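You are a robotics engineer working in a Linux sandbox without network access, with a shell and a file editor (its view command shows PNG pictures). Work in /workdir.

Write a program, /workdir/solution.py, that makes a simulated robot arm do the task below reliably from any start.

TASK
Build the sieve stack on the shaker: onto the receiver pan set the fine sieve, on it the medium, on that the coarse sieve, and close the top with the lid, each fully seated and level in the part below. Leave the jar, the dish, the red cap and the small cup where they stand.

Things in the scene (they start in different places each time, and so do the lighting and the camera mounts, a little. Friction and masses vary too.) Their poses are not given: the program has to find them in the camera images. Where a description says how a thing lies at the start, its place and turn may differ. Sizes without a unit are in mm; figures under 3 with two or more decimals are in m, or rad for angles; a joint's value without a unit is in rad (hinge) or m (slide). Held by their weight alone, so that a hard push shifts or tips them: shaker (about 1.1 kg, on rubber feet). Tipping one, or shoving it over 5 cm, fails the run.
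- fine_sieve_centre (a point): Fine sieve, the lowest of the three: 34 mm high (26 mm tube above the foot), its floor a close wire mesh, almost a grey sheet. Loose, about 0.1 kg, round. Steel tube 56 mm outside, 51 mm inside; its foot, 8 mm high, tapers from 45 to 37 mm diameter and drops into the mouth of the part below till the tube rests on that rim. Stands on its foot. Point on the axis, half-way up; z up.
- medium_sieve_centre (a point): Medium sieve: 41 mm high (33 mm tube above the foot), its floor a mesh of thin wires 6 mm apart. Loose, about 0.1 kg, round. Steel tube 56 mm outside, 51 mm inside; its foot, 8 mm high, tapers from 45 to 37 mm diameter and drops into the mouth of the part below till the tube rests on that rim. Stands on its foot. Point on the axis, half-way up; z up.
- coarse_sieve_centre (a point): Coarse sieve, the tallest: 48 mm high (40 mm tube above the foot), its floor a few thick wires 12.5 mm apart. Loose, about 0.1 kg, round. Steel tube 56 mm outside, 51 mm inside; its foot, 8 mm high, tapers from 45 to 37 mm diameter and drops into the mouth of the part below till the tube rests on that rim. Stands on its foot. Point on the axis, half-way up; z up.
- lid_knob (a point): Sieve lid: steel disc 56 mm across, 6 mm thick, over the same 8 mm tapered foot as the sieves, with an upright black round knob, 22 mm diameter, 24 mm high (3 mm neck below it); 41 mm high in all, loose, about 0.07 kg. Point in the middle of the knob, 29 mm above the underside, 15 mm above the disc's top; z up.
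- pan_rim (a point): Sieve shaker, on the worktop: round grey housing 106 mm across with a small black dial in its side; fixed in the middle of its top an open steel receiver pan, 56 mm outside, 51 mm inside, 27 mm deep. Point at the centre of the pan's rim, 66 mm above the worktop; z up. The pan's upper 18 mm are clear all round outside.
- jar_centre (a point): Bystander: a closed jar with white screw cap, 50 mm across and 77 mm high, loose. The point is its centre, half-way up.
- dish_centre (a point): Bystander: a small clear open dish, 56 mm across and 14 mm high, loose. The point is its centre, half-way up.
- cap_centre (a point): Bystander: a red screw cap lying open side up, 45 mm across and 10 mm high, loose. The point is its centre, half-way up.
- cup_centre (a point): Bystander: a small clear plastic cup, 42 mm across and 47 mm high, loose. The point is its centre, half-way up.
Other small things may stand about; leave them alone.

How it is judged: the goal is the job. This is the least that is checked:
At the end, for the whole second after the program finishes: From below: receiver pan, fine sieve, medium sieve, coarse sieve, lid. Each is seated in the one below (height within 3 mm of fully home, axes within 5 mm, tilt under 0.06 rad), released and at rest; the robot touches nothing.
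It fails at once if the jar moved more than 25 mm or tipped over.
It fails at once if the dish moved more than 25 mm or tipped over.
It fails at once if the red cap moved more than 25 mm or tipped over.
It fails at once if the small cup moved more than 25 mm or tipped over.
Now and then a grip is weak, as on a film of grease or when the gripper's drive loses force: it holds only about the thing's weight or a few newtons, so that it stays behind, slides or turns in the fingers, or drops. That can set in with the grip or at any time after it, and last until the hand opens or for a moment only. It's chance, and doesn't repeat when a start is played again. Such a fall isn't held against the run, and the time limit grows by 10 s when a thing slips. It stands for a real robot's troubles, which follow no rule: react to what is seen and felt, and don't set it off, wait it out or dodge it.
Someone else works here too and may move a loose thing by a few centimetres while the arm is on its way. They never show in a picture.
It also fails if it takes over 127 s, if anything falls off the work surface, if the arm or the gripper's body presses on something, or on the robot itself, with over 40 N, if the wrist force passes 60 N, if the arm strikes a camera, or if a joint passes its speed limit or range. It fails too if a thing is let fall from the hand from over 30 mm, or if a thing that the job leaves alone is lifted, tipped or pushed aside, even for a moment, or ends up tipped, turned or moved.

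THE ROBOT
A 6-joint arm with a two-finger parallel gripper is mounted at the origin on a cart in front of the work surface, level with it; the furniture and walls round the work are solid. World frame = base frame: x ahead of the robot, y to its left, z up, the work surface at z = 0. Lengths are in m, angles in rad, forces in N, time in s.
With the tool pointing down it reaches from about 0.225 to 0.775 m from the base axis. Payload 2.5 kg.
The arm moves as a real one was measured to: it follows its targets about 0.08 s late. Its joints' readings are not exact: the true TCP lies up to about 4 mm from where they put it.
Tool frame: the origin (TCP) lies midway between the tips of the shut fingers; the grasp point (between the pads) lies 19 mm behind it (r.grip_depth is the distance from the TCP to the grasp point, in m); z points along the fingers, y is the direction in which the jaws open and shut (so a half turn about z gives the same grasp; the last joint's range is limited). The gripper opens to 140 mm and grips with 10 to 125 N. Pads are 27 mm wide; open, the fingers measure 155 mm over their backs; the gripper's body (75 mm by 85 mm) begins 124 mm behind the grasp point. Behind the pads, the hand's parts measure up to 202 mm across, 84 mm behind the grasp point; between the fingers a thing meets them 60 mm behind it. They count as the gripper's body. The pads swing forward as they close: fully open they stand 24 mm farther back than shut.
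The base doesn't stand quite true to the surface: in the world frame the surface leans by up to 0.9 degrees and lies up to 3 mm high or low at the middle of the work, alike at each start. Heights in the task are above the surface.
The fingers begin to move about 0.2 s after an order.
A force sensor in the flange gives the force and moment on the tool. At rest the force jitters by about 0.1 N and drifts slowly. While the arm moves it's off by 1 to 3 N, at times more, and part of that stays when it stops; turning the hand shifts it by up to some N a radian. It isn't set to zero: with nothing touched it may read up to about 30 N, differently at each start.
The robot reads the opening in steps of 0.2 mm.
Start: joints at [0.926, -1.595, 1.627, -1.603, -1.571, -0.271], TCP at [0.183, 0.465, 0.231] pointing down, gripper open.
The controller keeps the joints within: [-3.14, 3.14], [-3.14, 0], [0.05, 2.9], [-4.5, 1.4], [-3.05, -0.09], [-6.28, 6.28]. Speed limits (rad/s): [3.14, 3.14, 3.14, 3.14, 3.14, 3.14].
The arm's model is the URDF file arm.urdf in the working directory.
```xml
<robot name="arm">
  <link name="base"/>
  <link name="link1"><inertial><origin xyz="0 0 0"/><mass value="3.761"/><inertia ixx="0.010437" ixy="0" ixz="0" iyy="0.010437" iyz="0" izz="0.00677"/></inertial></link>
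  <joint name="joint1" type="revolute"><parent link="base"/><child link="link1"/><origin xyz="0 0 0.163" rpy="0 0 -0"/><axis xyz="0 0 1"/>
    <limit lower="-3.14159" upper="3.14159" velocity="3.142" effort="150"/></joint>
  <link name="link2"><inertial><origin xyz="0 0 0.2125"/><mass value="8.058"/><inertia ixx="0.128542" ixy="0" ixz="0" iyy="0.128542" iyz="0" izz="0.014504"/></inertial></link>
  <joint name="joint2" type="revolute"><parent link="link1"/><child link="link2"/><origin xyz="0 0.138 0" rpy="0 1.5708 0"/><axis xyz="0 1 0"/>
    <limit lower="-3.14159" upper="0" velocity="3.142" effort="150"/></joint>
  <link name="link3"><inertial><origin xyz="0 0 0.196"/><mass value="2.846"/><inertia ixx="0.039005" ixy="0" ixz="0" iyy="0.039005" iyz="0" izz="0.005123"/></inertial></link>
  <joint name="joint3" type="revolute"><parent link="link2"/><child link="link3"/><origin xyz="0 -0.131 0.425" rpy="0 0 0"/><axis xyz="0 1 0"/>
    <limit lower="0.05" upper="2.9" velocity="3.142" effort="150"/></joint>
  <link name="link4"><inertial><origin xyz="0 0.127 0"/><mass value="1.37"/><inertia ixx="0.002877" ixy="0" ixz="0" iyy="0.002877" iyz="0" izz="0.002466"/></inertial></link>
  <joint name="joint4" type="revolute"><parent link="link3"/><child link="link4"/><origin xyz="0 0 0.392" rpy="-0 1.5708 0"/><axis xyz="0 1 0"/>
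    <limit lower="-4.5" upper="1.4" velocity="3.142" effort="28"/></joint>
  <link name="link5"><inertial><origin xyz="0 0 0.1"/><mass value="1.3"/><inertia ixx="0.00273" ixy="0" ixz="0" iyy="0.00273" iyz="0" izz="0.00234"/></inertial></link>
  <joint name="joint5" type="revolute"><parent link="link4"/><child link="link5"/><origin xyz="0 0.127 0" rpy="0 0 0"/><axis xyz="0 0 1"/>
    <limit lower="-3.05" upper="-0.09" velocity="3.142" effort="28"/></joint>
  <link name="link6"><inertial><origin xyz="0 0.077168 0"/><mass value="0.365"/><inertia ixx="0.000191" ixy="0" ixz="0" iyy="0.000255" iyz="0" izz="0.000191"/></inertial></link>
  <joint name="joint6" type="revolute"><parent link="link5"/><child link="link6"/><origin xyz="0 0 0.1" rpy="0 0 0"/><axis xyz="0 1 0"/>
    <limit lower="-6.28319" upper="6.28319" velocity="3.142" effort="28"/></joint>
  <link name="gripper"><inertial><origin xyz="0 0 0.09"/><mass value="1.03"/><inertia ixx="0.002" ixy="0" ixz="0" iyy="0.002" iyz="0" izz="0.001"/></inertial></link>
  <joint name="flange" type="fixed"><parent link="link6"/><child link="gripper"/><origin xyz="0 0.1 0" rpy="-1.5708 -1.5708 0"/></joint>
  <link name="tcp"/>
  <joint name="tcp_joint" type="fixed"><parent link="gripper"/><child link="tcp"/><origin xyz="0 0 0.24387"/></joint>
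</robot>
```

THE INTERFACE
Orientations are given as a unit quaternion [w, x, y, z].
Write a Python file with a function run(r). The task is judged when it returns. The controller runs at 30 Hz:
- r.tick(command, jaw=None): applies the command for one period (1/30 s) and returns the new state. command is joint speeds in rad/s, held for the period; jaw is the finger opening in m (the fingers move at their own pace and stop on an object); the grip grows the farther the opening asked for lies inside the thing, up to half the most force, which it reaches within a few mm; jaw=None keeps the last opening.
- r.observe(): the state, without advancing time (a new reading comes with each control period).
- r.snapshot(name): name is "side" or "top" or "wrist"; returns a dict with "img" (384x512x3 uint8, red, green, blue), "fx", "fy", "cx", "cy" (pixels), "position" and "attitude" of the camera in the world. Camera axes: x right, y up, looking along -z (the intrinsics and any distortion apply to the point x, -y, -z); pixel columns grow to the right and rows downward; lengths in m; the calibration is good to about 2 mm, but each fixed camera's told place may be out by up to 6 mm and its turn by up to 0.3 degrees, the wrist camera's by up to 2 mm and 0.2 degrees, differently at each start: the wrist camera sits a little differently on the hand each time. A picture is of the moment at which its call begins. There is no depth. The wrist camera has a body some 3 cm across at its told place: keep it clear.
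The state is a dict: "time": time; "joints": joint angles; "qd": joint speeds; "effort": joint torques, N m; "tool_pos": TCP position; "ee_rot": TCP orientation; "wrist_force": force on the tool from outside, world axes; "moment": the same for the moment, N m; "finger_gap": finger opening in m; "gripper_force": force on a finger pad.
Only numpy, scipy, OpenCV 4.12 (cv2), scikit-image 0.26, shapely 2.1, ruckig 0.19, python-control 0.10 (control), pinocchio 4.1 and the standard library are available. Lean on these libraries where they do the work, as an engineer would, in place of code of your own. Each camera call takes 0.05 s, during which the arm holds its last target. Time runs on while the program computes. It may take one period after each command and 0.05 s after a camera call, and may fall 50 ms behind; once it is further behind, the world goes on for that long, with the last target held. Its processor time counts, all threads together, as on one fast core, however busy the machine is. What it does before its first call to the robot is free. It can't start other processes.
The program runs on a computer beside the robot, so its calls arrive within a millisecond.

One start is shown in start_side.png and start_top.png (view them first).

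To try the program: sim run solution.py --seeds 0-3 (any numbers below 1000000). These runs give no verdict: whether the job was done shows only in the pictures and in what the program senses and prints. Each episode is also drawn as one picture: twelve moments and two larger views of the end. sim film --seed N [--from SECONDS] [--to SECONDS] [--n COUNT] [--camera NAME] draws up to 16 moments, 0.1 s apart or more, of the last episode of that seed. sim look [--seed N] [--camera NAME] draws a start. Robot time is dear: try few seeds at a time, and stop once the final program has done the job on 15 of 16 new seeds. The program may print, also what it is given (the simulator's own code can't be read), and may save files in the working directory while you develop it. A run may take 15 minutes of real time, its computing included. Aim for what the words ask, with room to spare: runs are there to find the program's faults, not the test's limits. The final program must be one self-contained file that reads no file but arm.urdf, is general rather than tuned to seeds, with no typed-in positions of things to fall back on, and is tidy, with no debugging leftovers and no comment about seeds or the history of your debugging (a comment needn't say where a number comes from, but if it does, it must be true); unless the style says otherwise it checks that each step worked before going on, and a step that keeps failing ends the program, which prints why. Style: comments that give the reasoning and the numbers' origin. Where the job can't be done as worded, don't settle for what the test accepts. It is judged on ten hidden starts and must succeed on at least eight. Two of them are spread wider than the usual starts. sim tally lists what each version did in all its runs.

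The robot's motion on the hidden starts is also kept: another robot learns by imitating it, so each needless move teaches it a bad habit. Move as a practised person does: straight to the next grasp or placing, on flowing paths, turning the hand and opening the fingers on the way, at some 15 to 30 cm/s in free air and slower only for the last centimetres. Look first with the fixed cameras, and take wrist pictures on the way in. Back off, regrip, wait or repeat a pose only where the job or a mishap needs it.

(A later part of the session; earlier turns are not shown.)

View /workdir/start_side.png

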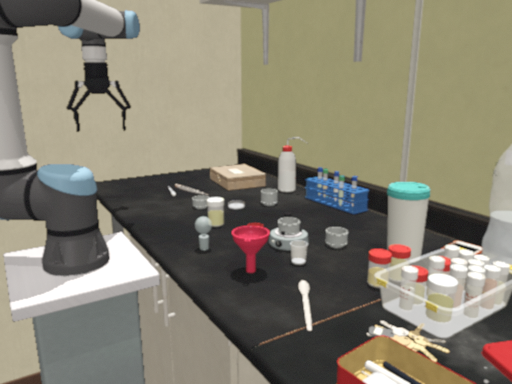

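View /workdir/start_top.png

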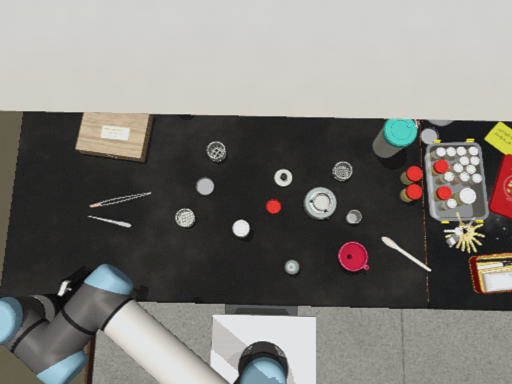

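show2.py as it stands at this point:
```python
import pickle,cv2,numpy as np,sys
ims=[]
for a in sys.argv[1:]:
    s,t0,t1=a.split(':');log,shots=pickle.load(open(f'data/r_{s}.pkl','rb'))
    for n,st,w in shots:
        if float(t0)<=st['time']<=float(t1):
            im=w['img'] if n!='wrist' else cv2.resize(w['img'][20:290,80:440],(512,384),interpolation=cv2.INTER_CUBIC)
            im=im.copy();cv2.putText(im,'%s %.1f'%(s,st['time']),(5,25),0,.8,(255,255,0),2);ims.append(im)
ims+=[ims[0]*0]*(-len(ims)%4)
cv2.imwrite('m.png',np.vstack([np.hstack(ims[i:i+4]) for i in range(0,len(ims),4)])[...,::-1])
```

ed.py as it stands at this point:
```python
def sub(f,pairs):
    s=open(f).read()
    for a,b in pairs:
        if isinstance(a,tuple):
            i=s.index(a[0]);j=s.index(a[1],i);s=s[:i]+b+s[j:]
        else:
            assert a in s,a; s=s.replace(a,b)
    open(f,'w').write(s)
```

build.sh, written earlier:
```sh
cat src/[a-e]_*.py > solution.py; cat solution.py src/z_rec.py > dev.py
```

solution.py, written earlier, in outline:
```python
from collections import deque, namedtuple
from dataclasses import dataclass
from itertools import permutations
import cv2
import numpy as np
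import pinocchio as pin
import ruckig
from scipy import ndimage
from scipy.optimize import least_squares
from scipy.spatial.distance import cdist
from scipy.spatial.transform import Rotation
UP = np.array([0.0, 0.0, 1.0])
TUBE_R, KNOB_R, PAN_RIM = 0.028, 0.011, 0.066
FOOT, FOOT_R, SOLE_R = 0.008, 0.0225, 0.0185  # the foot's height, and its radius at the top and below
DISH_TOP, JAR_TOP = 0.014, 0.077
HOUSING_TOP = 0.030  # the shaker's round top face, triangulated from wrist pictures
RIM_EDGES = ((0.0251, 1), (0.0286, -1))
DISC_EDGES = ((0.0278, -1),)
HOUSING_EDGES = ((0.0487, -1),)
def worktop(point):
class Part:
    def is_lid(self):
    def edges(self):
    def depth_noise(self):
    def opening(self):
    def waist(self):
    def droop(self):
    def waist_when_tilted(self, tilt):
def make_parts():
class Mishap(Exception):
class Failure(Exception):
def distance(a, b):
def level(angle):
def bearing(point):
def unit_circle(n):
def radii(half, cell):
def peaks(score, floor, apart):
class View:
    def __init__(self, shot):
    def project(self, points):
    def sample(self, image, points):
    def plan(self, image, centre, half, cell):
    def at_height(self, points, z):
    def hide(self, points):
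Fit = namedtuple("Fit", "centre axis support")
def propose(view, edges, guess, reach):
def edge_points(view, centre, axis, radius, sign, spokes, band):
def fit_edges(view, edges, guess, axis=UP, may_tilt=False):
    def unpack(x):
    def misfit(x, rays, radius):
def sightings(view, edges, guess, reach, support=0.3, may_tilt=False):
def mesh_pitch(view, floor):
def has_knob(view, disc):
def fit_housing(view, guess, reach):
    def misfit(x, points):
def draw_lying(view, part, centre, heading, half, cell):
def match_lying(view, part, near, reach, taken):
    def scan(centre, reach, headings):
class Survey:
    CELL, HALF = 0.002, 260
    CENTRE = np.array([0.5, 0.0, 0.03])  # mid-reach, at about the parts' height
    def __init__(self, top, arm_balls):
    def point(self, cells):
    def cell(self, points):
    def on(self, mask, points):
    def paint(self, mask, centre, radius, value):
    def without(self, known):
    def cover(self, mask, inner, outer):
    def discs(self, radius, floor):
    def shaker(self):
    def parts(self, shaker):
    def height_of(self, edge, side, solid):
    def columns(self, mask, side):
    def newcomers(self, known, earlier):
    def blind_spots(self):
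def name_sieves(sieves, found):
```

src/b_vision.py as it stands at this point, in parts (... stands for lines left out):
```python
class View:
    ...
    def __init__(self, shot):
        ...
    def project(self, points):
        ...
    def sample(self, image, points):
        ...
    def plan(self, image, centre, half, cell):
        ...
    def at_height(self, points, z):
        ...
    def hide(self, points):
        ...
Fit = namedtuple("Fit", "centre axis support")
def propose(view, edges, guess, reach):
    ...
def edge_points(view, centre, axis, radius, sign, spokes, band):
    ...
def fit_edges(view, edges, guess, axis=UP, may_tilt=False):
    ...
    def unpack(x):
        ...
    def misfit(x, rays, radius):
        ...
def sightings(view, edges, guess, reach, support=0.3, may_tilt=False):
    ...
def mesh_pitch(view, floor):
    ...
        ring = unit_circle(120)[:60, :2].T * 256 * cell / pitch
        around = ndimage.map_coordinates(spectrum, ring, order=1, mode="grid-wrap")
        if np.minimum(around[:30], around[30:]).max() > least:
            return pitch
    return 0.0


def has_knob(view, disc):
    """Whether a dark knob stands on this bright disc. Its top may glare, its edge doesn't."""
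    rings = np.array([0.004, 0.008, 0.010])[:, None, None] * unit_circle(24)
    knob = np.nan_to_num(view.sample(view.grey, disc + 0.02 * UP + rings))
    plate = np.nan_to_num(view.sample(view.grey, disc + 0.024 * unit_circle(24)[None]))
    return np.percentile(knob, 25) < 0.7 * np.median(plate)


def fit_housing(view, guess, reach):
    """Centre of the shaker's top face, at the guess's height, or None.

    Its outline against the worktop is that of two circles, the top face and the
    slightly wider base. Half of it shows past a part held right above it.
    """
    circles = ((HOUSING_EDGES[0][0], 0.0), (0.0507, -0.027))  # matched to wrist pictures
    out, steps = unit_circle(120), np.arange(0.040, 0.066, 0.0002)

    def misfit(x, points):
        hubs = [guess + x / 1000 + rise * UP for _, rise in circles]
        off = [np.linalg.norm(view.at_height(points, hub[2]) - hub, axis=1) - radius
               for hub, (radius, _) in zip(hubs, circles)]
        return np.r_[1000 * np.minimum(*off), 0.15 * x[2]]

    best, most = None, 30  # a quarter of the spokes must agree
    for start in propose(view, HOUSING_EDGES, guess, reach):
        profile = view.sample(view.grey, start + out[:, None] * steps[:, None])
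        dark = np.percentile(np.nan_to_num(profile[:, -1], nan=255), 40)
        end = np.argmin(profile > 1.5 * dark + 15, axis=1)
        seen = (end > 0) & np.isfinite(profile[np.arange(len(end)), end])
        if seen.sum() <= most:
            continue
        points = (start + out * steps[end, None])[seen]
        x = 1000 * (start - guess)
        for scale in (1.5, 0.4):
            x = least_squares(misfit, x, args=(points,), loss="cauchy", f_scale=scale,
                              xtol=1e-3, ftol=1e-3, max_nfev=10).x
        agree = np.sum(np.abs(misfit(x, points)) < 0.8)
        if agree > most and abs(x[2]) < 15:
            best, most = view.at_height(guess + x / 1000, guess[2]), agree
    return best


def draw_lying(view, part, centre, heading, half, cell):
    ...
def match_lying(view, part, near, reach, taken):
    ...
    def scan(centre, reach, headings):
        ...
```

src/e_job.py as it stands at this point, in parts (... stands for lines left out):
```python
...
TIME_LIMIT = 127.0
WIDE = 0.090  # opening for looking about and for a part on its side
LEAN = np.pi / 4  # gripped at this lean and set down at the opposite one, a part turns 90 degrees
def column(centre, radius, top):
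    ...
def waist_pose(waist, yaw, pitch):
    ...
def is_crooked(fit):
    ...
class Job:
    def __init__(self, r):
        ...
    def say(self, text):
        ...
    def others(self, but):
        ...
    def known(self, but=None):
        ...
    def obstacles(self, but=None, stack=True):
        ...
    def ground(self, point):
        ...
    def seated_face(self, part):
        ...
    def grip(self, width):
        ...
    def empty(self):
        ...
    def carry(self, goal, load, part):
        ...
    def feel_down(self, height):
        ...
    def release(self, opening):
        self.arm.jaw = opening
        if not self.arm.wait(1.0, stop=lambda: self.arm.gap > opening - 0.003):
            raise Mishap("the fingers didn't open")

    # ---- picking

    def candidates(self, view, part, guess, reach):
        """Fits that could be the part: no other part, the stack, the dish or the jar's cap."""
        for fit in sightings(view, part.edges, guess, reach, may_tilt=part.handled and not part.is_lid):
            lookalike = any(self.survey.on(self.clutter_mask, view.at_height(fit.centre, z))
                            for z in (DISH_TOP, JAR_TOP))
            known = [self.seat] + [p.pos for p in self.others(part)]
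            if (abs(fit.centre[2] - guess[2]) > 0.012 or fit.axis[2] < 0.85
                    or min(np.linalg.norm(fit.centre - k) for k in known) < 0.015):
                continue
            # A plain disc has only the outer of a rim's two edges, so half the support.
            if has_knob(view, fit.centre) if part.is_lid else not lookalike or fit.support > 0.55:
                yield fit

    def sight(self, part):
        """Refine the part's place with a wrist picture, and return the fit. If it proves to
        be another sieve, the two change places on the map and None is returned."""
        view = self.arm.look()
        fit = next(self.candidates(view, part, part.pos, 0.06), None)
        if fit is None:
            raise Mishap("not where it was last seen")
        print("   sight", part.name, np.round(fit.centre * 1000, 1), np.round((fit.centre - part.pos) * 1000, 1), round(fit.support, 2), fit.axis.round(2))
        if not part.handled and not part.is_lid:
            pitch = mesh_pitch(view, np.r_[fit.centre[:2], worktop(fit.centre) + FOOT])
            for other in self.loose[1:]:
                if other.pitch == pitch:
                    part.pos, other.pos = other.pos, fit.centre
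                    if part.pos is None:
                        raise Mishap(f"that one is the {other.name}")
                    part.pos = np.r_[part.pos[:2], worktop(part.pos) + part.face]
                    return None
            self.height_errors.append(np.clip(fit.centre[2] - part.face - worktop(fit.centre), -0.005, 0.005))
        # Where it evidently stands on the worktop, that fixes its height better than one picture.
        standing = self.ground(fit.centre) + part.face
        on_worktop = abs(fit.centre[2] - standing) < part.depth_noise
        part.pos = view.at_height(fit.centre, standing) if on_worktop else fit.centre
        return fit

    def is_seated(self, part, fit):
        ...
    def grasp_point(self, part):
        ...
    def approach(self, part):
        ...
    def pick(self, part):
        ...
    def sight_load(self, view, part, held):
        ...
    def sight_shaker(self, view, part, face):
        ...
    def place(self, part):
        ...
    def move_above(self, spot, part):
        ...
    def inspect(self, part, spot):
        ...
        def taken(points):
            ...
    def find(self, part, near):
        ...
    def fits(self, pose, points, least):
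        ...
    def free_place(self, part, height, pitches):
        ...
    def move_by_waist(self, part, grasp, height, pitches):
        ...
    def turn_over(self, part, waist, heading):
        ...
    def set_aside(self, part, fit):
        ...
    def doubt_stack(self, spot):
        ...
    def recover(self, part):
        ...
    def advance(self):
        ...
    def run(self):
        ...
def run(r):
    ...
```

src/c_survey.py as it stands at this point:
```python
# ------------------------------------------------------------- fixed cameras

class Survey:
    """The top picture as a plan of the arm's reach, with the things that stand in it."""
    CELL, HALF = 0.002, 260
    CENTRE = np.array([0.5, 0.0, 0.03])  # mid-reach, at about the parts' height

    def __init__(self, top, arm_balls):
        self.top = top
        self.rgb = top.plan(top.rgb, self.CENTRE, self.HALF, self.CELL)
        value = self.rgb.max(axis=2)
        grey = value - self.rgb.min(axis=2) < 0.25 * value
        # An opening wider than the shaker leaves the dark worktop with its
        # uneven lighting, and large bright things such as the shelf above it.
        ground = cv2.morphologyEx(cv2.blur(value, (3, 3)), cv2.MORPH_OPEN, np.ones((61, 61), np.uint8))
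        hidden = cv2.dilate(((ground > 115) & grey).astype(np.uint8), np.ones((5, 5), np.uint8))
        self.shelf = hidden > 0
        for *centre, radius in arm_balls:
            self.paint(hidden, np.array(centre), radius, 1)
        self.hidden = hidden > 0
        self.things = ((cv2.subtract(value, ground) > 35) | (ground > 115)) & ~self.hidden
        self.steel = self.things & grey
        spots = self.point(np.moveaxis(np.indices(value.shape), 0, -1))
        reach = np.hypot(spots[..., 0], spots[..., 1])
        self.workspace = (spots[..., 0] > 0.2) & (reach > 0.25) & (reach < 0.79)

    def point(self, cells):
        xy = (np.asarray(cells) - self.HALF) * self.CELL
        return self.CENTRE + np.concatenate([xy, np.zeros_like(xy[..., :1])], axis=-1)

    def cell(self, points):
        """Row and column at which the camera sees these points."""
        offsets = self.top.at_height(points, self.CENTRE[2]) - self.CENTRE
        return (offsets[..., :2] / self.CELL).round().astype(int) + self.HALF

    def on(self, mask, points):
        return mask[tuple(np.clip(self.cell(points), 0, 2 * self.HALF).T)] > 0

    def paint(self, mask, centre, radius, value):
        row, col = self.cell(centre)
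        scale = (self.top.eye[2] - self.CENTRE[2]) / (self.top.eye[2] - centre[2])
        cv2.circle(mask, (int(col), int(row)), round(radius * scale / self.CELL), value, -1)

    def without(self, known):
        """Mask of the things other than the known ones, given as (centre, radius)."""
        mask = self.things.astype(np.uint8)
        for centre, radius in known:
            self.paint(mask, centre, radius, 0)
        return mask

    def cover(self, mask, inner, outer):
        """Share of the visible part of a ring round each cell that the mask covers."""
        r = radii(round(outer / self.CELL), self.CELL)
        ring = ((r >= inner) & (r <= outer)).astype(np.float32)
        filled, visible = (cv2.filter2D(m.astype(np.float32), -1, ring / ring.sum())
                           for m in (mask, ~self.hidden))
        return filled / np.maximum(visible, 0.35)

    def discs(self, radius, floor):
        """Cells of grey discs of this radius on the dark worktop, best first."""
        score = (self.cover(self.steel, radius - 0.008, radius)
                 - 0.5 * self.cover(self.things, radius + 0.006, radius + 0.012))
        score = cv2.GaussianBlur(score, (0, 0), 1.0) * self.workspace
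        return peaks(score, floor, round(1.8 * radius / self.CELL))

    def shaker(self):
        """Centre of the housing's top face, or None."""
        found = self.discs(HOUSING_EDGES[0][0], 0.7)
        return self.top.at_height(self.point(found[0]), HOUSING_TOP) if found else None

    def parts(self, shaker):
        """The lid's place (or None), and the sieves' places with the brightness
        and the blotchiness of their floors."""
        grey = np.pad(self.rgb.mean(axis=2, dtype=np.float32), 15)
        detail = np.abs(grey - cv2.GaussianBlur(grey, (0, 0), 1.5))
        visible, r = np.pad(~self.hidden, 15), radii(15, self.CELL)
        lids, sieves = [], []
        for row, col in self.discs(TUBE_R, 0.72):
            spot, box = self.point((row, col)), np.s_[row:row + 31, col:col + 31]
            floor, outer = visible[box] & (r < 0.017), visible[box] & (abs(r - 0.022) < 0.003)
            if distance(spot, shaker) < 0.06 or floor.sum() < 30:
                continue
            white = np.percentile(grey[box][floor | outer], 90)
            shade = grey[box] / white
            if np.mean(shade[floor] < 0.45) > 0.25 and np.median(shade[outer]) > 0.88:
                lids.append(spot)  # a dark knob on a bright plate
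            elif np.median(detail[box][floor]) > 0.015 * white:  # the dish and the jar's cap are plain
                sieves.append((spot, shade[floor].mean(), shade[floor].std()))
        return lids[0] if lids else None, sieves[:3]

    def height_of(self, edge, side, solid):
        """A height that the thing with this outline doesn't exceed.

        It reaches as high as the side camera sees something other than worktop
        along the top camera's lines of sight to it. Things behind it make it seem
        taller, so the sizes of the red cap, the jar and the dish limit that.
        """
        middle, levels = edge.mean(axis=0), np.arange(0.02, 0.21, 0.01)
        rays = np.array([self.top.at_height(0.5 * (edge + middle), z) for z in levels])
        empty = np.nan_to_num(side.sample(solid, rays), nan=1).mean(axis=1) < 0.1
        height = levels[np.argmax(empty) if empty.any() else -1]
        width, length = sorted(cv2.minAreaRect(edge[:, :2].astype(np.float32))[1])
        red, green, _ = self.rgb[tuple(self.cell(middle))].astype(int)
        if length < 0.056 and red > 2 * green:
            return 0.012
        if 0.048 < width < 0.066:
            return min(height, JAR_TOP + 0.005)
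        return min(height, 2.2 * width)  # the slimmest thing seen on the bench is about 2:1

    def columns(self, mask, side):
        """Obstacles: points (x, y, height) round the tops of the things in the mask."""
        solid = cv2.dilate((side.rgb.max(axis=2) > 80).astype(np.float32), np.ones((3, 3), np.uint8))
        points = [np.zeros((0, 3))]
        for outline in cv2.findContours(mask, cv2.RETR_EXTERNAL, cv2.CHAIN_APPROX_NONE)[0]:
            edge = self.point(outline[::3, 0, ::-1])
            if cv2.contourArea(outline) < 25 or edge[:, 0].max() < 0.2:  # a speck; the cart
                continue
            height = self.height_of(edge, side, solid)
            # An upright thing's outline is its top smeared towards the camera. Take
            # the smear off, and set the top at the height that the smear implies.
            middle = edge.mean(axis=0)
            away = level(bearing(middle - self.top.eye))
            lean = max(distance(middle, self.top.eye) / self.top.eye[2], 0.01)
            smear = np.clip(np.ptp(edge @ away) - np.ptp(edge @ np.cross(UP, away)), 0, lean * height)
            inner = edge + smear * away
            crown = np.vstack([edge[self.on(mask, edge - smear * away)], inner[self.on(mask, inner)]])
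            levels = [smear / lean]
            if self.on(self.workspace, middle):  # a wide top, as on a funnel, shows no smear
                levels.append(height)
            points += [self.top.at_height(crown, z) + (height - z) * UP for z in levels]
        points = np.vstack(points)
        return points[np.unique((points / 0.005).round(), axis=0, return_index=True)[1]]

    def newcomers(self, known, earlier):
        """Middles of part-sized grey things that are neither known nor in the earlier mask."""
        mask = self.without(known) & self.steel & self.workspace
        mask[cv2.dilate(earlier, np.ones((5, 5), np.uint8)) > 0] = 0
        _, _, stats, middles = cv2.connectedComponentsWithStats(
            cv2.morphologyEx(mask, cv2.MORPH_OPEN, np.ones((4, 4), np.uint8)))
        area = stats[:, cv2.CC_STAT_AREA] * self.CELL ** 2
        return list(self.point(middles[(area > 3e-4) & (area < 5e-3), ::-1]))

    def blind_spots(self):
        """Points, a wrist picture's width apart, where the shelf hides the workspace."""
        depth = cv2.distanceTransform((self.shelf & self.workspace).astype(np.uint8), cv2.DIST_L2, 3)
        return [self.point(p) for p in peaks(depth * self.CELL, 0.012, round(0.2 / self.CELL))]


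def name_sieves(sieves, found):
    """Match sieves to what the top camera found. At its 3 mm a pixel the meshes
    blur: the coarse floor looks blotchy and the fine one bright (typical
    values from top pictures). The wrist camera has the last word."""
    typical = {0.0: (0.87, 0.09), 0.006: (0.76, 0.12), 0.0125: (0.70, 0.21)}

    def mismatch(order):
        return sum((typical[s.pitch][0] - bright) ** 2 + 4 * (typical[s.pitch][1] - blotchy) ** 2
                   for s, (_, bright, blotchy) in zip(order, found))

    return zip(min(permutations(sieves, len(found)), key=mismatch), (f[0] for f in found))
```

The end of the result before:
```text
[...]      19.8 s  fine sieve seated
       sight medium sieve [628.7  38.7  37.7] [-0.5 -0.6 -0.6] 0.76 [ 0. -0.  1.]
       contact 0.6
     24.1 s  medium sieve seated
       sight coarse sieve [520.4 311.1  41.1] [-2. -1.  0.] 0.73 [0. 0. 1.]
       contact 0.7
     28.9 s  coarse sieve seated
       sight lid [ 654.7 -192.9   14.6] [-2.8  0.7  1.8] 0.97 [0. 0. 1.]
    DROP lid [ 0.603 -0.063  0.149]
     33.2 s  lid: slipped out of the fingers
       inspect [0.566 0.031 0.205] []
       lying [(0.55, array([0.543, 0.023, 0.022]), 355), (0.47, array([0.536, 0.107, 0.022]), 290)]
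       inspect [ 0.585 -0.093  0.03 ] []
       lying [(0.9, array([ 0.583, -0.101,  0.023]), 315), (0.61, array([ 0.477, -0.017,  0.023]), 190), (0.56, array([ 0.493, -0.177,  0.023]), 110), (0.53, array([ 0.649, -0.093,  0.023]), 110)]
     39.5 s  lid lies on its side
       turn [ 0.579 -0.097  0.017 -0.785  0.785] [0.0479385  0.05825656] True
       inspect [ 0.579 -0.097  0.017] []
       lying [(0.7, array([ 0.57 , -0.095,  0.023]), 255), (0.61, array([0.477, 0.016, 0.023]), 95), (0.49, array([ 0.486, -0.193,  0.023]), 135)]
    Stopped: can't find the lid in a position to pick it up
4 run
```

```bash
cd /workdir; python show2.py 11:21.5:30 12:39.5:47 14:39:50; wc -l solution.py
```

View /workdir/m.png

```text
1227 solution.py
```

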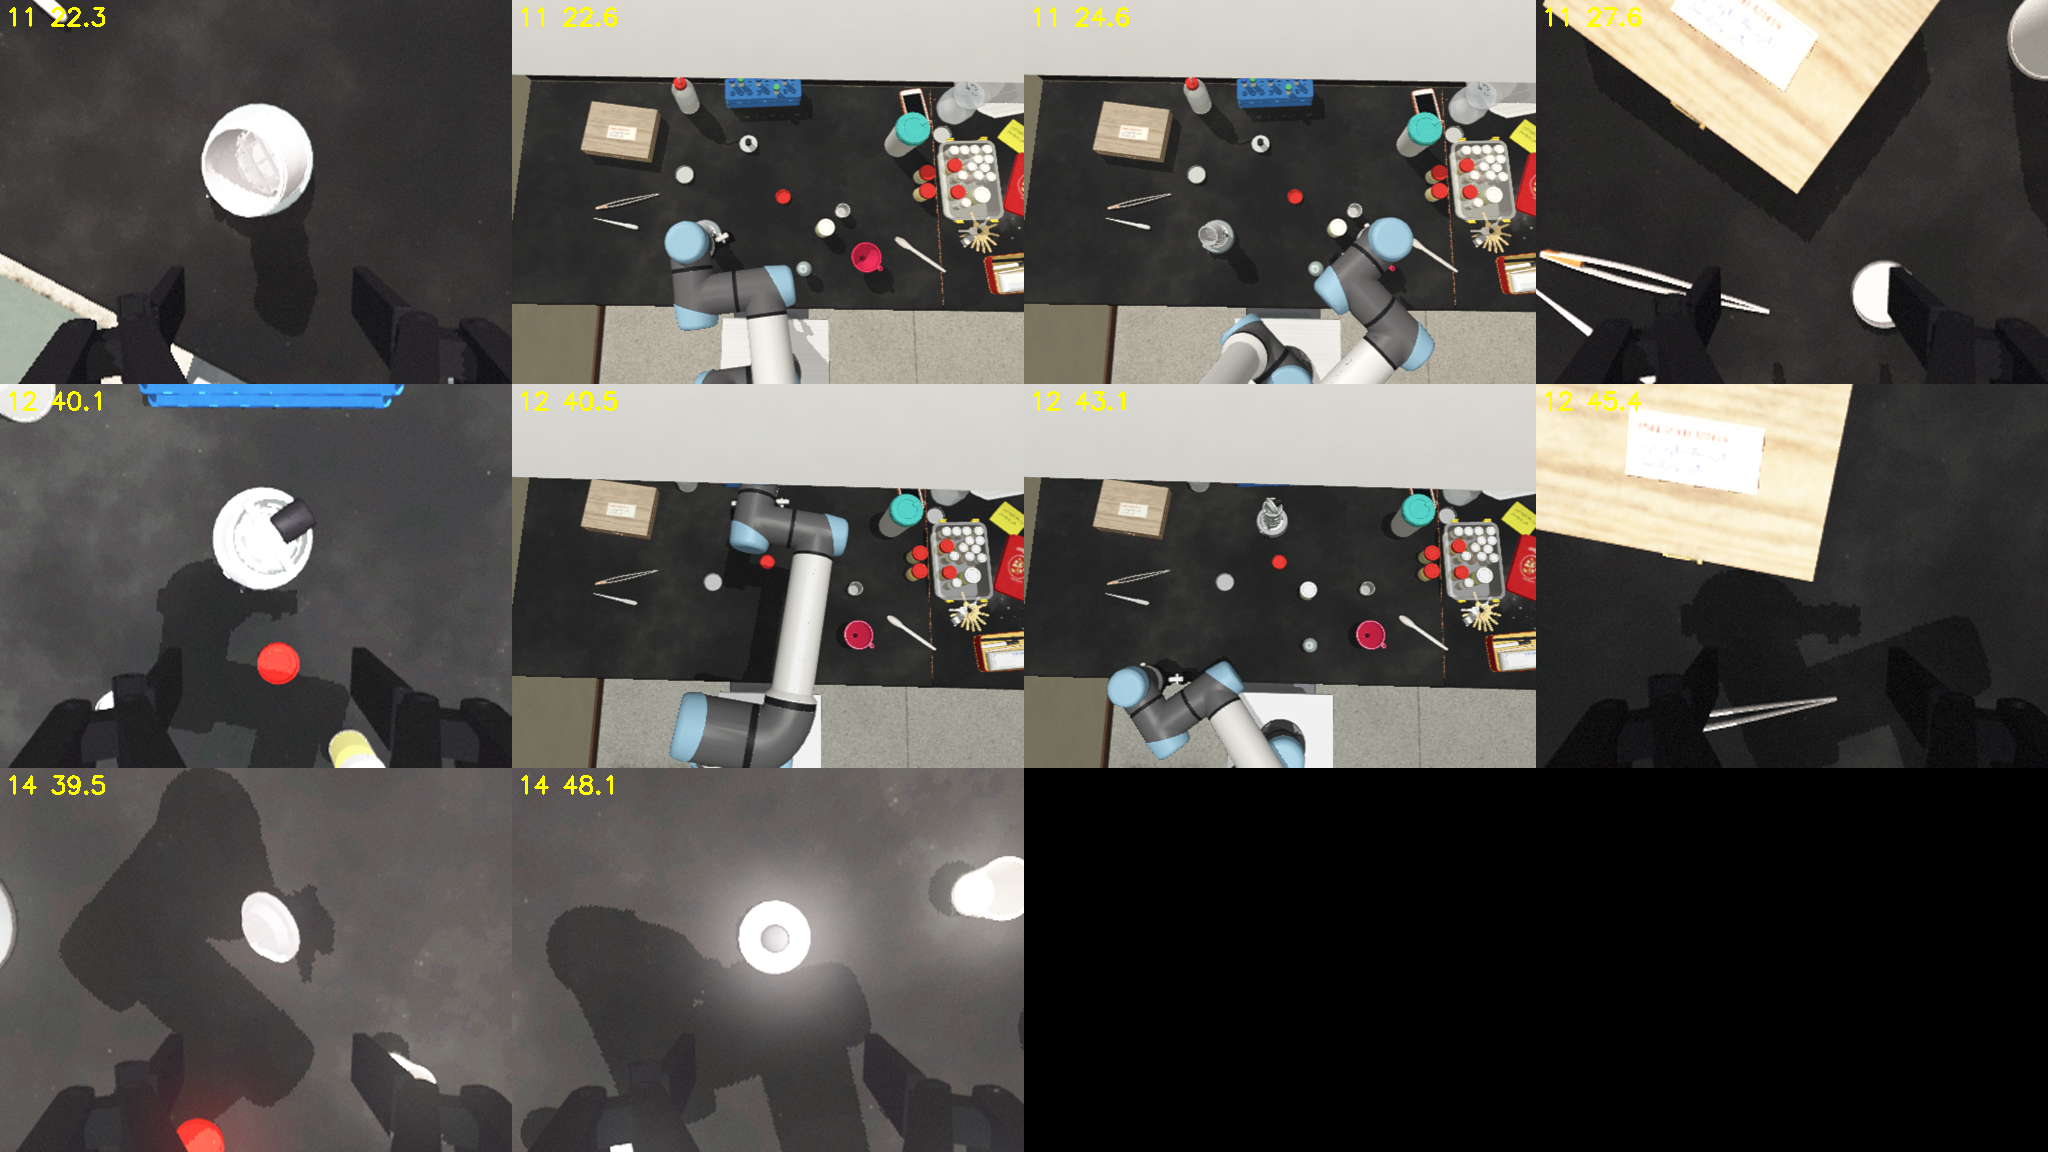

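```bash
cd /workdir; python - <<'E'
from ed import sub
sub('src/b_vision.py',[(("def has_knob","def fit_housing"),'''def knob_shade(view, disc):
    """How bright the lid's knob would be on this disc, as a share of the disc's
    brightness: 0.2 as a rule, up to 0.8 when it glares, and 1 for a plain disc."""
    rings = np.array([0.008, 0.0095, 0.011])[:, None, None] * unit_circle(24)
    knob = np.nan_to_num(view.sample(view.grey, disc + 0.024 * UP + rings))
    plate = np.nan_to_num(view.sample(view.grey, disc + 0.024 * unit_circle(24)[None]))
    return np.percentile(knob, 20) / (np.median(plate) + 1)


''')])
sub('src/e_job.py',[(("    def candidates","    def sight("),'''    def candidates(self, view, part, guess, reach):
        """Fits that could be the part: not another part, the stack, the dish or the jar's cap."""
        for fit in sightings(view, part.edges, guess, reach, may_tilt=part.handled and not part.is_lid):
            if abs(fit.centre[2] - guess[2]) > 0.012 or fit.axis[2] < 0.85:
                continue
            bystander = any(self.survey.on(self.clutter_mask, view.at_height(fit.centre, z))
                            for z in (DISH_TOP, JAR_TOP))
            rim = min(np.linalg.norm(fit.centre - k) for k in [self.seat] + [p.pos for p in self.others(part)]) < 0.015
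            # Where something else is known to stand, the evidence must be plain.
            if part.is_lid:
                genuine = knob_shade(view, fit.centre) < (0.45 if bystander or rim else 0.88)
            else:  # a bystander's top has only the outer of a rim's two edges
                genuine = not rim and (not bystander or fit.support > 0.55)
            if genuine:
                yield fit

''')])
sub('src/c_survey.py',[("        return [self.point(p) for p in peaks(depth * self.CELL, 0.012, round(0.2 / self.CELL))]","        spots = [self.point(p) for p in peaks(depth * self.CELL, 0.012, round(0.2 / self.CELL))]\n        return sorted(spots, key=lambda p: abs(p[1]))")])
E
sh build.sh; wc -l src/*; python - <<'E'
from solution import *
import pickle,glob
for f in sorted(glob.glob('data/r_*')):
    o=[]
    for n,st,w in pickle.load(open(f,'rb'))[1]:
        if n=='wrist' and st['time']>15 and st['gripper_force']==0 and (st['finger_gap']<.05 and st['tool_pos'][2]<.1 or f.endswith('_14.pkl') and st['time']>48):
            v=View(w);o+=[round(float(knob_shade(v,x.centre)),2) for x in sightings(v,DISC_EDGES,np.r_[st['tool_pos'][:2],.01],.09,.6)]
    print(f,o)
E
cat src/e_job.py
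```

```text
  145 src/a_head.py
  226 src/b_vision.py
  162 src/c_survey.py
  231 src/d_arm.py
  468 src/e_job.py
   15 src/y_inject.py
   22 src/z_rec.py
 1269 total
data/r_0.pkl [0.19]
data/r_1.pkl [0.19]
data/r_10.pkl [0.16, 0.67]
data/r_11.pkl []
data/r_12.pkl [0.11]
data/r_13.pkl [0.25, 0.4]
data/r_14.pkl [0.46, 0.79]
data/r_2.pkl [0.26]
data/r_20.pkl [0.47]
data/r_3.pkl [0.23]
data/r_4.pkl [0.2]
data/r_5.pkl [0.32]
data/r_6.pkl []
data/r_7.pkl [0.19]
data/r_8.pkl [0.13]
data/r_9.pkl [0.64]
# ------------------------------------------------------------------- the job

TIME_LIMIT = 127.0
WIDE = 0.090  # opening for looking about and for a part on its side
LEAN = np.pi / 4  # gripped at this lean and set down at the opposite one, a part turns 90 degrees


def column(centre, radius, top):
    return np.r_[centre[:2], top] + radius * unit_circle(24)


def waist_pose(waist, yaw, pitch):
    """With a part's waist only 8 mm inside the tips, they stay off the worktop when leaning."""
    pose = np.r_[waist, yaw, pitch]
    pose[:3] += 0.008 * attitude(pose)[:, 2]
    return pose


def is_crooked(fit):
    return fit.axis[2] < np.cos(0.09)  # level rims come out at up to 0.07 rad


class Job:
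    def __init__(self, r):
        self.arm = arm = Arm(r)
        self.loose = make_parts()  # those not yet on the stack, the next one first
        self.stacked = []  # (part, the seat it went onto)
        top, side = arm.look("top"), arm.look("side")
        self.survey = survey = Survey(top, arm.balls(arm.q))
        self.shaker = survey.shaker()  # centre of the housing's top face
        if self.shaker is None:
            raise Failure("the shaker isn't in the top picture")
        self.shaker[2] += worktop(self.shaker)
        self.seat = self.shaker + (PAN_RIM - HOUSING_TOP) * UP  # centre of the topmost rim
        self.shaker_measured = False
        self.height_errors = []  # of this start's joint readings, as the sieves' rims show them
        lid, sieves = survey.parts(self.shaker)
        for part, spot in [*name_sieves(self.loose[:3], sieves), (self.loose[3], lid)]:
            if spot is not None:  # an outline's middle lies at about the waist's height
                part.pos = np.r_[top.at_height(spot, part.waist)[:2], worktop(spot) + part.face]
        self.clutter_mask = survey.without(self.known())
        self.clutter = survey.columns(self.clutter_mask, side)
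        # The finger tips come lowest at the first seat; one yaw then serves for all four.
        self.stack_yaw = best_yaw(self.seat + 0.004 * UP, self.loose[0].opening,
                                  self.obstacles(stack=False), bearing(self.shaker))

    def say(self, text):
        print(f"{self.arm.state['time']:5.1f} s  {text}")

    def others(self, but):
        return [p for p in self.loose if p is not but and p.pos is not None]

    def known(self, but=None):
        """(centre, radius) of discs that cover the shaker and the parts in a top picture."""
        return ([(self.shaker, 0.060), (self.seat, 0.038)]
                + [(p.pos - (p.face - p.waist) * UP, 0.038) for p in self.others(but)])

    def obstacles(self, but=None, stack=True):
        points = [self.clutter, column(self.shaker, 0.053, self.shaker[2] + 0.012)]
        points += [column(self.seat, TUBE_R, self.seat[2])] if stack else []
        points += [column(p.pos, TUBE_R, p.pos[2] - p.face + p.height) for p in self.others(but)]
        return np.vstack(points)

    def ground(self, point):
        """Height of the worktop as this start's joint readings have it."""
        return worktop(point) + np.mean(self.height_errors or [0])

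    def seated_face(self, part):
        return self.seat + (part.face - FOOT) * UP

    # ---- fingers

    def grip(self, width):
        """Finish the planned descent and close on something this wide."""
        arm = self.arm
        # The order goes out a little early, as the fingers start 0.2 s after it.
        if arm.play(leave=4, stop=arm.pushed_up(8)):
            arm.yield_to_contact()
            raise Mishap("the fingers came down on something")
        arm.jaw = width - 0.012  # far enough inside to show in the gap if the part goes
        firm = arm.wait(0.6, stop=lambda: arm.state["gripper_force"] > 15)
        # Under load the gap reads 2 to 4 mm less than the width.
        if not firm or abs(arm.gap - width + 0.002) > 0.006:
            raise Mishap("no firm grip")

    def empty(self):
        return self.arm.gap < self.arm.jaw + 0.004

    def carry(self, goal, load, part):
        """Take the held part along an arch until the hand is about to arrive."""
        arm = self.arm
        plan_arch(arm, goal, hand_balls(arm.gap, load), self.obstacles(but=part), arm.goal[2] + 0.015)
        if arm.play(leave=TAIL, stop=self.empty):
            raise Mishap("slipped out of the fingers")

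    def feel_down(self, height):
        """Lower the held part, which should touch with the TCP at this height.
        Returns how much higher it stopped. In a weak grip the part slides up the
        pads unfelt, and the stroke ends 7 mm lower."""
        arm = self.arm
        arm.add(stroke((height + 0.005 - arm.goal[2]) * UP, 0.07))
        arm.add(stroke(-0.012 * UP, FEEL_SPEED), len(arm.plan) - TAIL)
        touched = arm.pushed_up(5)  # in motion the reading is off by up to 3 N
        stopped = arm.play(stop=lambda: touched() or self.empty())
        if self.empty():
            raise Mishap("slipped out of the fingers")
        if stopped:
            arm.yield_to_contact()
        return arm.tip[2] - height

    def release(self, opening):
        self.arm.jaw = opening
        if not self.arm.wait(1.0, stop=lambda: self.arm.gap > opening - 0.003):
            raise Mishap("the fingers didn't open")

    # ---- picking

    def candidates(self, view, part, guess, reach):
        """Fits that could be the part: not another part, the stack, the dish or the jar's cap."""
        for fit in sightings(view, part.edges, guess, reach, may_tilt=part.handled and not part.is_lid):
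            if abs(fit.centre[2] - guess[2]) > 0.012 or fit.axis[2] < 0.85:
                continue
            bystander = any(self.survey.on(self.clutter_mask, view.at_height(fit.centre, z))
                            for z in (DISH_TOP, JAR_TOP))
            rim = min(np.linalg.norm(fit.centre - k) for k in [self.seat] + [p.pos for p in self.others(part)]) < 0.015
            # Where something else is known to stand, the evidence must be plain.
            if part.is_lid:
                genuine = knob_shade(view, fit.centre) < (0.45 if bystander or rim else 0.88)
            else:  # a bystander's top has only the outer of a rim's two edges
                genuine = not rim and (not bystander or fit.support > 0.55)
            if genuine:
                yield fit

    def sight(self, part):
        """Refine the part's place with a wrist picture, and return the fit. If it proves to
        be another sieve, the two change places on the map and None is returned."""
        view = self.arm.look()
        fit = next(self.candidates(view, part, part.pos, 0.06), None)
        if fit is None:
            raise Mishap("not where it was last seen")
        print("   sight", part.name, np.round(fit.centre * 1000, 1), np.round((fit.centre - part.pos) * 1000, 1), round(fit.support, 2), fit.axis.round(2))
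        if not part.handled and not part.is_lid:
            pitch = mesh_pitch(view, np.r_[fit.centre[:2], worktop(fit.centre) + FOOT])
            for other in self.loose[1:]:
                if other.pitch == pitch:
                    part.pos, other.pos = other.pos, fit.centre
                    if part.pos is None:
                        raise Mishap(f"that one is the {other.name}")
                    part.pos = np.r_[part.pos[:2], worktop(part.pos) + part.face]
                    return None
            self.height_errors.append(np.clip(fit.centre[2] - part.face - worktop(fit.centre), -0.005, 0.005))
        # Where it evidently stands on the worktop, that fixes its height better than one picture.
        standing = self.ground(fit.centre) + part.face
        on_worktop = abs(fit.centre[2] - standing) < part.depth_noise
        part.pos = view.at_height(fit.centre, standing) if on_worktop else fit.centre
        return fit

    def is_seated(self, part, fit):
        """A sieve with its foot caught on the rim is 4 mm high and tilts by 0.17 rad.
        A picture of the lid is too rough to tell."""
        face = self.seated_face(part)
        return (not part.is_lid and not is_crooked(fit)
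                and distance(fit.centre, face) < 0.004 and abs(fit.centre[2] - face[2]) < 0.0035)

    def grasp_point(self, part):
        return part.pos + (part.tips - part.face) * UP

    def approach(self, part):
        """Come down to 20 mm above the part, and return its fit from there."""
        arm, yaw = self.arm, self.stack_yaw
        hover = (part.height - part.tips + 0.02) * UP
        for _ in range(4):  # again only if it has been moved or mistaken
            points = self.obstacles(but=part)
            yaw = best_yaw(self.grasp_point(part), part.opening, points, yaw)
            goal = np.r_[self.grasp_point(part) + hover, yaw, 0]
            plan_arch(arm, goal, hand_balls(max(part.opening, arm.jaw or 0)), points, min(goal[2], 0.06))
            arm.play(leave=20, stop=lambda: distance(arm.tip, self.seat) > 0.07)
            arm.jaw = part.opening
            arm.play(leave=TAIL)  # a picture holds the arm up least when it is slowing anyway
            fit = self.sight(part)
            if fit and distance(part.pos, goal) < 0.012:  # the descent can take up that much
                return fit
        raise Mishap("can't get above it")

    def pick(self, part):
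        arm = self.arm
        part.handled = True
        shift = self.grasp_point(part) - arm.goal[:3]
        arm.add(stroke(shift[:2], NEAR_SPEED))
        arm.add(stroke(shift[2] * UP, NEAR_SPEED))
        self.grip(part.width)

    # ---- placing

    def sight_load(self, view, part, held):
        """The face's centre in the tool frame, and the part's axis in the world.
        A weak grip may have let the part slide down or turn since it was at held."""
        arm = self.arm
        expected, best = arm.tip + arm.turn @ held, Fit(None, None, 0.2)
        for slide in (0.0, 0.008, 0.016):
            for fit in sightings(view, part.edges, expected - slide * UP, 0.012, best.support + 0.05)[:1]:
                best = fit
            if best.support > 0.45:
                break
        if best.centre is None:
            return held, UP
        turned = fit_edges(view, part.edges, best.centre, may_tilt=True)
        print("   held", np.round(held * 1000, 1), np.round(arm.turn.T @ (best.centre - arm.tip) * 1000, 1), round(best.support, 2), round(turned.support, 2), turned.axis.round(2))
        if not part.is_lid and is_crooked(turned) and turned.support > best.support + 0.05:
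            return arm.turn.T @ (turned.centre - arm.tip), turned.axis
        centre = best.centre
        if abs(centre[2] - expected[2]) < part.depth_noise:  # it hasn't slid
            centre = view.at_height(centre, expected[2])
        return arm.turn.T @ (centre - arm.tip), UP

    def sight_shaker(self, view, part, face):
        """Put the seat right from the housing's outline, which shows past the held part."""
        ring = (TUBE_R + 0.004) * unit_circle(16)
        view.hide(np.vstack([face + ring, face - (part.face - FOOT + 0.004) * UP + ring]))
        found = fit_housing(view, self.shaker, 0.04)
        print("   shaker", found is not None and np.round((found - self.shaker) * 1000, 1))
        if found is None:
            return
        shift = found - self.shaker
        if not self.shaker_measured:
            # The top camera's error is much the same for everything it has seen.
            self.clutter = self.clutter + shift
            for other in self.others(part):
                other.pos = other.pos + shift
            shift[2] = self.ground(found) + HOUSING_TOP - found[2]
        elif np.linalg.norm(shift) < 0.003:  # not shoved: the rim, seen close up, is the better measure
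            return
        self.shaker, self.seat, self.shaker_measured = self.shaker + shift, self.seat + shift, True

    def place(self, part):
        """Carry the held part to the stack and seat it. Returns the centre of its face."""
        arm = self.arm
        held = attitude(arm.goal).T @ (part.pos - arm.goal[:3]) * [1, 0, 1]  # the jaws centre it
        hover = (FOOT + 0.015) * UP  # the foot 15 mm above the rim
        self.carry(np.r_[self.seat + (part.tips - FOOT) * UP + hover, self.stack_yaw, 0], part.tips, part)
        high = 0.0
        for last in (False, True):
            view = arm.look()
            held, axis = self.sight_load(view, part, held)
            self.sight_shaker(view, part, arm.tip + arm.turn @ held)
            if self.shaker_measured:
                # Centre the top of the foot over the mouth. A tilted part touches
                # early with its low side, and drops level when it is let go.
                home = self.seat + (part.face - FOOT) * axis - attitude(arm.goal) @ held
                home[2] += TUBE_R * np.hypot(*axis[:2])
                arm.add(stroke((home - arm.goal[:3])[:2], NEAR_SPEED))
                arm.play(leave=12)  # a long correction must be done before the foot gets to the rim
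                high += self.feel_down(home[2] + high)
                print("   contact", round(high * 1000, 1))
                if high < 0.004 or last:  # a foot on the rim stops 8 mm high
                    break
            elif last:
                raise Failure("the wrist camera can't make out the shaker")
            arm.add(stroke(0.025 * UP, NEAR_SPEED))
            arm.play(leave=2)
        self.release(part.opening)
        face, view = self.seated_face(part), arm.look()
        for fit in sightings(view, part.edges, face, 0.012, support=0.15):
            seen = view.at_height(fit.centre, face[2])
            print("   seated", np.round((fit.centre - face) * 1000, 1), np.round((seen - face) * 1000, 1), round(fit.support, 2))
            turned = fit_edges(view, part.edges, fit.centre, may_tilt=True)
            if not part.is_lid and is_crooked(turned) and turned.support > fit.support + 0.05:
                break
            # The foot has 3 mm of play. The height is either felt or seen to be right.
            if distance(seen, face) < 0.004 and (high < 0.004 or fit.centre[2] - face[2] < 0.002):
                return seen
        raise Mishap("not seen in its seat")

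    # ---- after a mishap

    def move_above(self, spot, part):
        """Go to where the wrist camera has the spot in full view, ahead of the fingers."""
        arm, height = self.arm, 0.12
        points = np.vstack([self.obstacles(but=part), column(self.seat, TUBE_R, self.seat[2] + 0.05)])  # it may be there
        if distance(spot, self.seat) < 0.08:
            height = self.seat[2] + 0.065
        yaw = np.clip(arm.goal[3], bearing(spot) - 1.0, bearing(spot) + 1.0)
        goal = np.r_[spot[:2] - 0.07 * level(yaw)[:2], height, yaw, 0]
        goal[:2] *= np.clip(distance(goal, (0, 0)), 0.3, 0.72) / distance(goal, (0, 0))
        goal[2] = max(goal[2], safe_height(goal[None], hand_balls(WIDE), points)[0])
        plan_arch(arm, goal, hand_balls(WIDE), points, floor=0.09)
        arm.play(stop=lambda: arm.tip[2] > 0.09)
        arm.jaw = WIDE
        arm.play()
        arm.wait(0.1)

    def inspect(self, part, spot):
        """Look for the part round the spot; one on its side is stood up. True if found upright."""
        self.move_above(spot, part)
        view = self.arm.look()
        # It may stand on the worktop, on the cap or in the dish, in another sieve or on the stack.
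        guesses = [(np.r_[spot[:2], worktop(spot) + part.face + lift], 0.13) for lift in (0, 0.015, 0.032)]
        guesses += [(self.seated_face(part) + 0.003 * UP, 0.025)] if distance(spot, self.seat) < 0.15 else []
        fits = [f for guess, reach in guesses for f in self.candidates(view, part, guess, reach)
                if distance(f.centre, self.seat) > 0.04 or f.centre[2] > self.seated_face(part)[2] - 0.008]
        print("   inspect", spot.round(3), [(f.centre.round(3), f.axis.round(2), round(f.support, 2)) for f in fits])
        best = max(fits, key=lambda f: f.support, default=None)
        if best is not None and best.support > (0.55 if part.is_lid else 0.38):
            part.pos = best.centre
            return True

        def taken(points):
            centres, sizes = zip(*self.known(but=part))
            apart = cdist(points[:, :2], np.array(centres)[:, :2])
            return self.survey.on(self.clutter_mask, points) | (apart < np.array(sizes) - 0.004).any(axis=1)

        lying = match_lying(view, part, spot, 0.11, taken)
        if lying is not None:
            self.say(f"{part.name} lies on its side")
            return self.inspect(part, self.turn_over(part, *lying))
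        return False

    def find(self, part, near):
        """Search where it should be, then where the top camera shows something new
        or can't see. The arm hides much, so the top camera looks from two arm poses."""
        if near is not None and self.inspect(part, near):
            return
        arm = self.arm
        for second in (False, True):
            if second:
                side = -1 if bearing(arm.tip) > 0.3 else 1
                self.move_above(0.42 * level(bearing(arm.tip) + 0.8 * side), part)
            now = Survey(arm.look("top"), arm.balls(arm.q))
            leads = now.newcomers(self.known(but=part), self.clutter_mask)
            leads.sort(key=lambda p: distance(p, arm.tip))
            if second or near is None:
                leads += self.survey.blind_spots()
            if any(self.inspect(part, lead) for lead in leads):
                return
        raise Failure(f"can't find the {part.name} in a position to pick it up")

    def fits(self, pose, points, least):
        return (room(posed(hand_balls(WIDE), pose[None]), points)[0] > least
                and self.arm.can_reach(pose, points))

    def free_place(self, part, height, pitches):
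        """The nearest clear spot on the worktop, this high above it, and a yaw at which
        the hand has room there at each of these pitches."""
        here, points = self.arm.goal, self.obstacles(but=part)
        spots = here[:2] + np.mgrid[-8:9, -8:9].reshape(2, -1).T * 0.03
        spots = spots[(cdist(spots, points[:, :2]).min(axis=1) > 0.055)
                      & (np.abs(np.hypot(*spots.T) - 0.52) < 0.18) & (spots[:, 0] > 0.3)]  # well within reach
        options = [(np.r_[s, self.ground(s) + height], bearing(s) + turn)
                   for s in spots for turn in np.radians(np.arange(-90, 91, 30))]
        for spot, yaw in sorted(options, key=lambda o: distance(o[0], here) + 0.06 * abs(o[1] - here[3])):
            if all(self.fits(waist_pose(spot, yaw, pitch), points, MARGIN) for pitch in pitches):
                return spot, yaw
        raise Failure(f"no free place to set the {part.name} down")

    def move_by_waist(self, part, grasp, height, pitches):
        """Grip the part across its 56 mm and set it down, at the first of the pitches,
        on a free place with its waist this high. Returns that place."""
        arm = self.arm
        plan_arch(arm, grasp + [0, 0, 0.05, 0, 0], hand_balls(WIDE), self.obstacles(but=part))
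        spot, yaw = self.free_place(part, height, pitches)
        arm.jaw = WIDE
        arm.play(leave=TAIL)
        arm.add(stroke(-0.05 * UP, NEAR_SPEED))
        self.grip(2 * TUBE_R)
        down = waist_pose(spot, yaw, pitches[0])
        self.carry(down + [0, 0, 0.025, 0, 0], 0.028, part)
        self.feel_down(down[2])
        self.release(WIDE)
        return spot

    def turn_over(self, part, waist, heading):
        """Grip a lying part with the hand leaning towards its top, and set it down
        leaning the other way. If there is no room to lean, carry it as it lies to
        where there is. Returns where it was put."""
        points = self.obstacles(but=part)
        side = 1 if level(heading) @ waist > 0 else -1  # the camera's side faces away from the base
        yaw = bearing(side * level(heading))
        leaning, straight = waist_pose(waist, yaw, side * LEAN), waist_pose(waist, yaw, 0)
        print("   turn", leaning.round(3), room(posed(hand_balls(WIDE), np.array([leaning, straight])), points), self.arm.can_reach(leaning, points))
        if self.fits(leaning, points, 0.008):
            # Turned by 90 degrees, the lid still tilts by its droop; it falls upright from there.
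            return self.move_by_waist(part, leaning, part.waist_when_tilted(part.droop), [-side * LEAN])
        if self.fits(straight, points, 0.002):
            return self.move_by_waist(part, straight, waist[2] - worktop(waist), [0, LEAN, -LEAN])
        raise Failure(f"no room for the fingers round the lying {part.name}")

    def set_aside(self, part, fit):
        """Move a crooked sieve to the worktop, where it falls level. The jaws
        close across its tilt, as that is where it is 56 mm wide."""
        self.say(f"{part.name} stands crooked")
        waist = fit.centre - (part.face - part.waist) * fit.axis
        yaw = bearing(fit.axis * np.sign(fit.axis[:2] @ waist[:2]))
        height = part.waist_when_tilted(np.arccos(fit.axis[2]))
        spot = self.move_by_waist(part, waist_pose(waist, yaw, 0), height, [0])
        part.pos = np.r_[spot[:2], self.ground(spot) + part.face]
        self.doubt_stack(waist)

    def doubt_stack(self, spot):
        """After trouble at this spot the stack's top part may have been knocked. If so
        near, count it as loose again: it is looked at next, and reseated if need be."""
        if self.stacked and distance(spot, self.seat) < 0.1:
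            top, seat = self.stacked.pop()
            top.pos, self.seat = self.seat, seat
            self.loose.insert(0, top)

    def recover(self, part):
        """Stop, open the hand (it holds nothing by now) and find the part again."""
        arm = self.arm
        arm.brake()
        near = (arm.tip + arm.goal[:3]) / 2  # a part that left the hand flies on a little
        closed = arm.jaw is not None and arm.jaw < part.width
        arm.jaw = part.opening if closed else WIDE
        if closed and part.pos is not None and np.linalg.norm(arm.tip - self.grasp_point(part)) < 0.04:
            # It stayed behind, within reach of the picture that the approach takes anyway.
            arm.add(stroke(max(self.grasp_point(part)[2] + 0.055 - arm.goal[2], 0) * UP, LIFT_SPEED))
            return
        part.pos = None
        self.find(part, near)
        if distance(part.pos, self.seat) > 0.04:
            self.doubt_stack(near)

    # ---- the whole

    def advance(self):
        """Deal with the next loose part."""
        part = self.loose[0]
        if part.pos is None:
            self.find(part, None)
        fit = self.approach(part)
        if self.is_seated(part, fit):
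            face = np.r_[fit.centre[:2], self.seated_face(part)[2]]
        elif is_crooked(fit):
            return self.set_aside(part, fit)
        else:
            self.pick(part)
            face = self.place(part)
        self.stacked.append((self.loose.pop(0), self.seat))
        self.seat = face
        self.say(f"{part.name} seated")

    def run(self):
        arm, trouble = self.arm, False
        while self.loose:
            try:
                if trouble:
                    self.recover(self.loose[0])
                trouble = False
                self.advance()
            except Mishap as why:
                part, trouble = self.loose[0], True
                part.mishaps += 1
                self.say(f"{part.name}: {why}")
                if part.mishaps > 4:
                    raise Failure(f"the {part.name} keeps failing: {why}")
            if arm.state["time"] > TIME_LIMIT and self.loose:
                raise Failure(f"out of time at the {self.loose[0].name}")
        part = self.stacked[-1][0]
        clear = self.seat[2] - part.face + part.height + 0.03
        arm.add(stroke(max(clear - arm.goal[2], 0) * UP, LIFT_SPEED))
        arm.play()
        arm.wait(0.15)  # the arm follows 0.08 s late


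def run(r):
    try:
        Job(r).run()
    except Failure as why:
        print("Stopped:", why)
```

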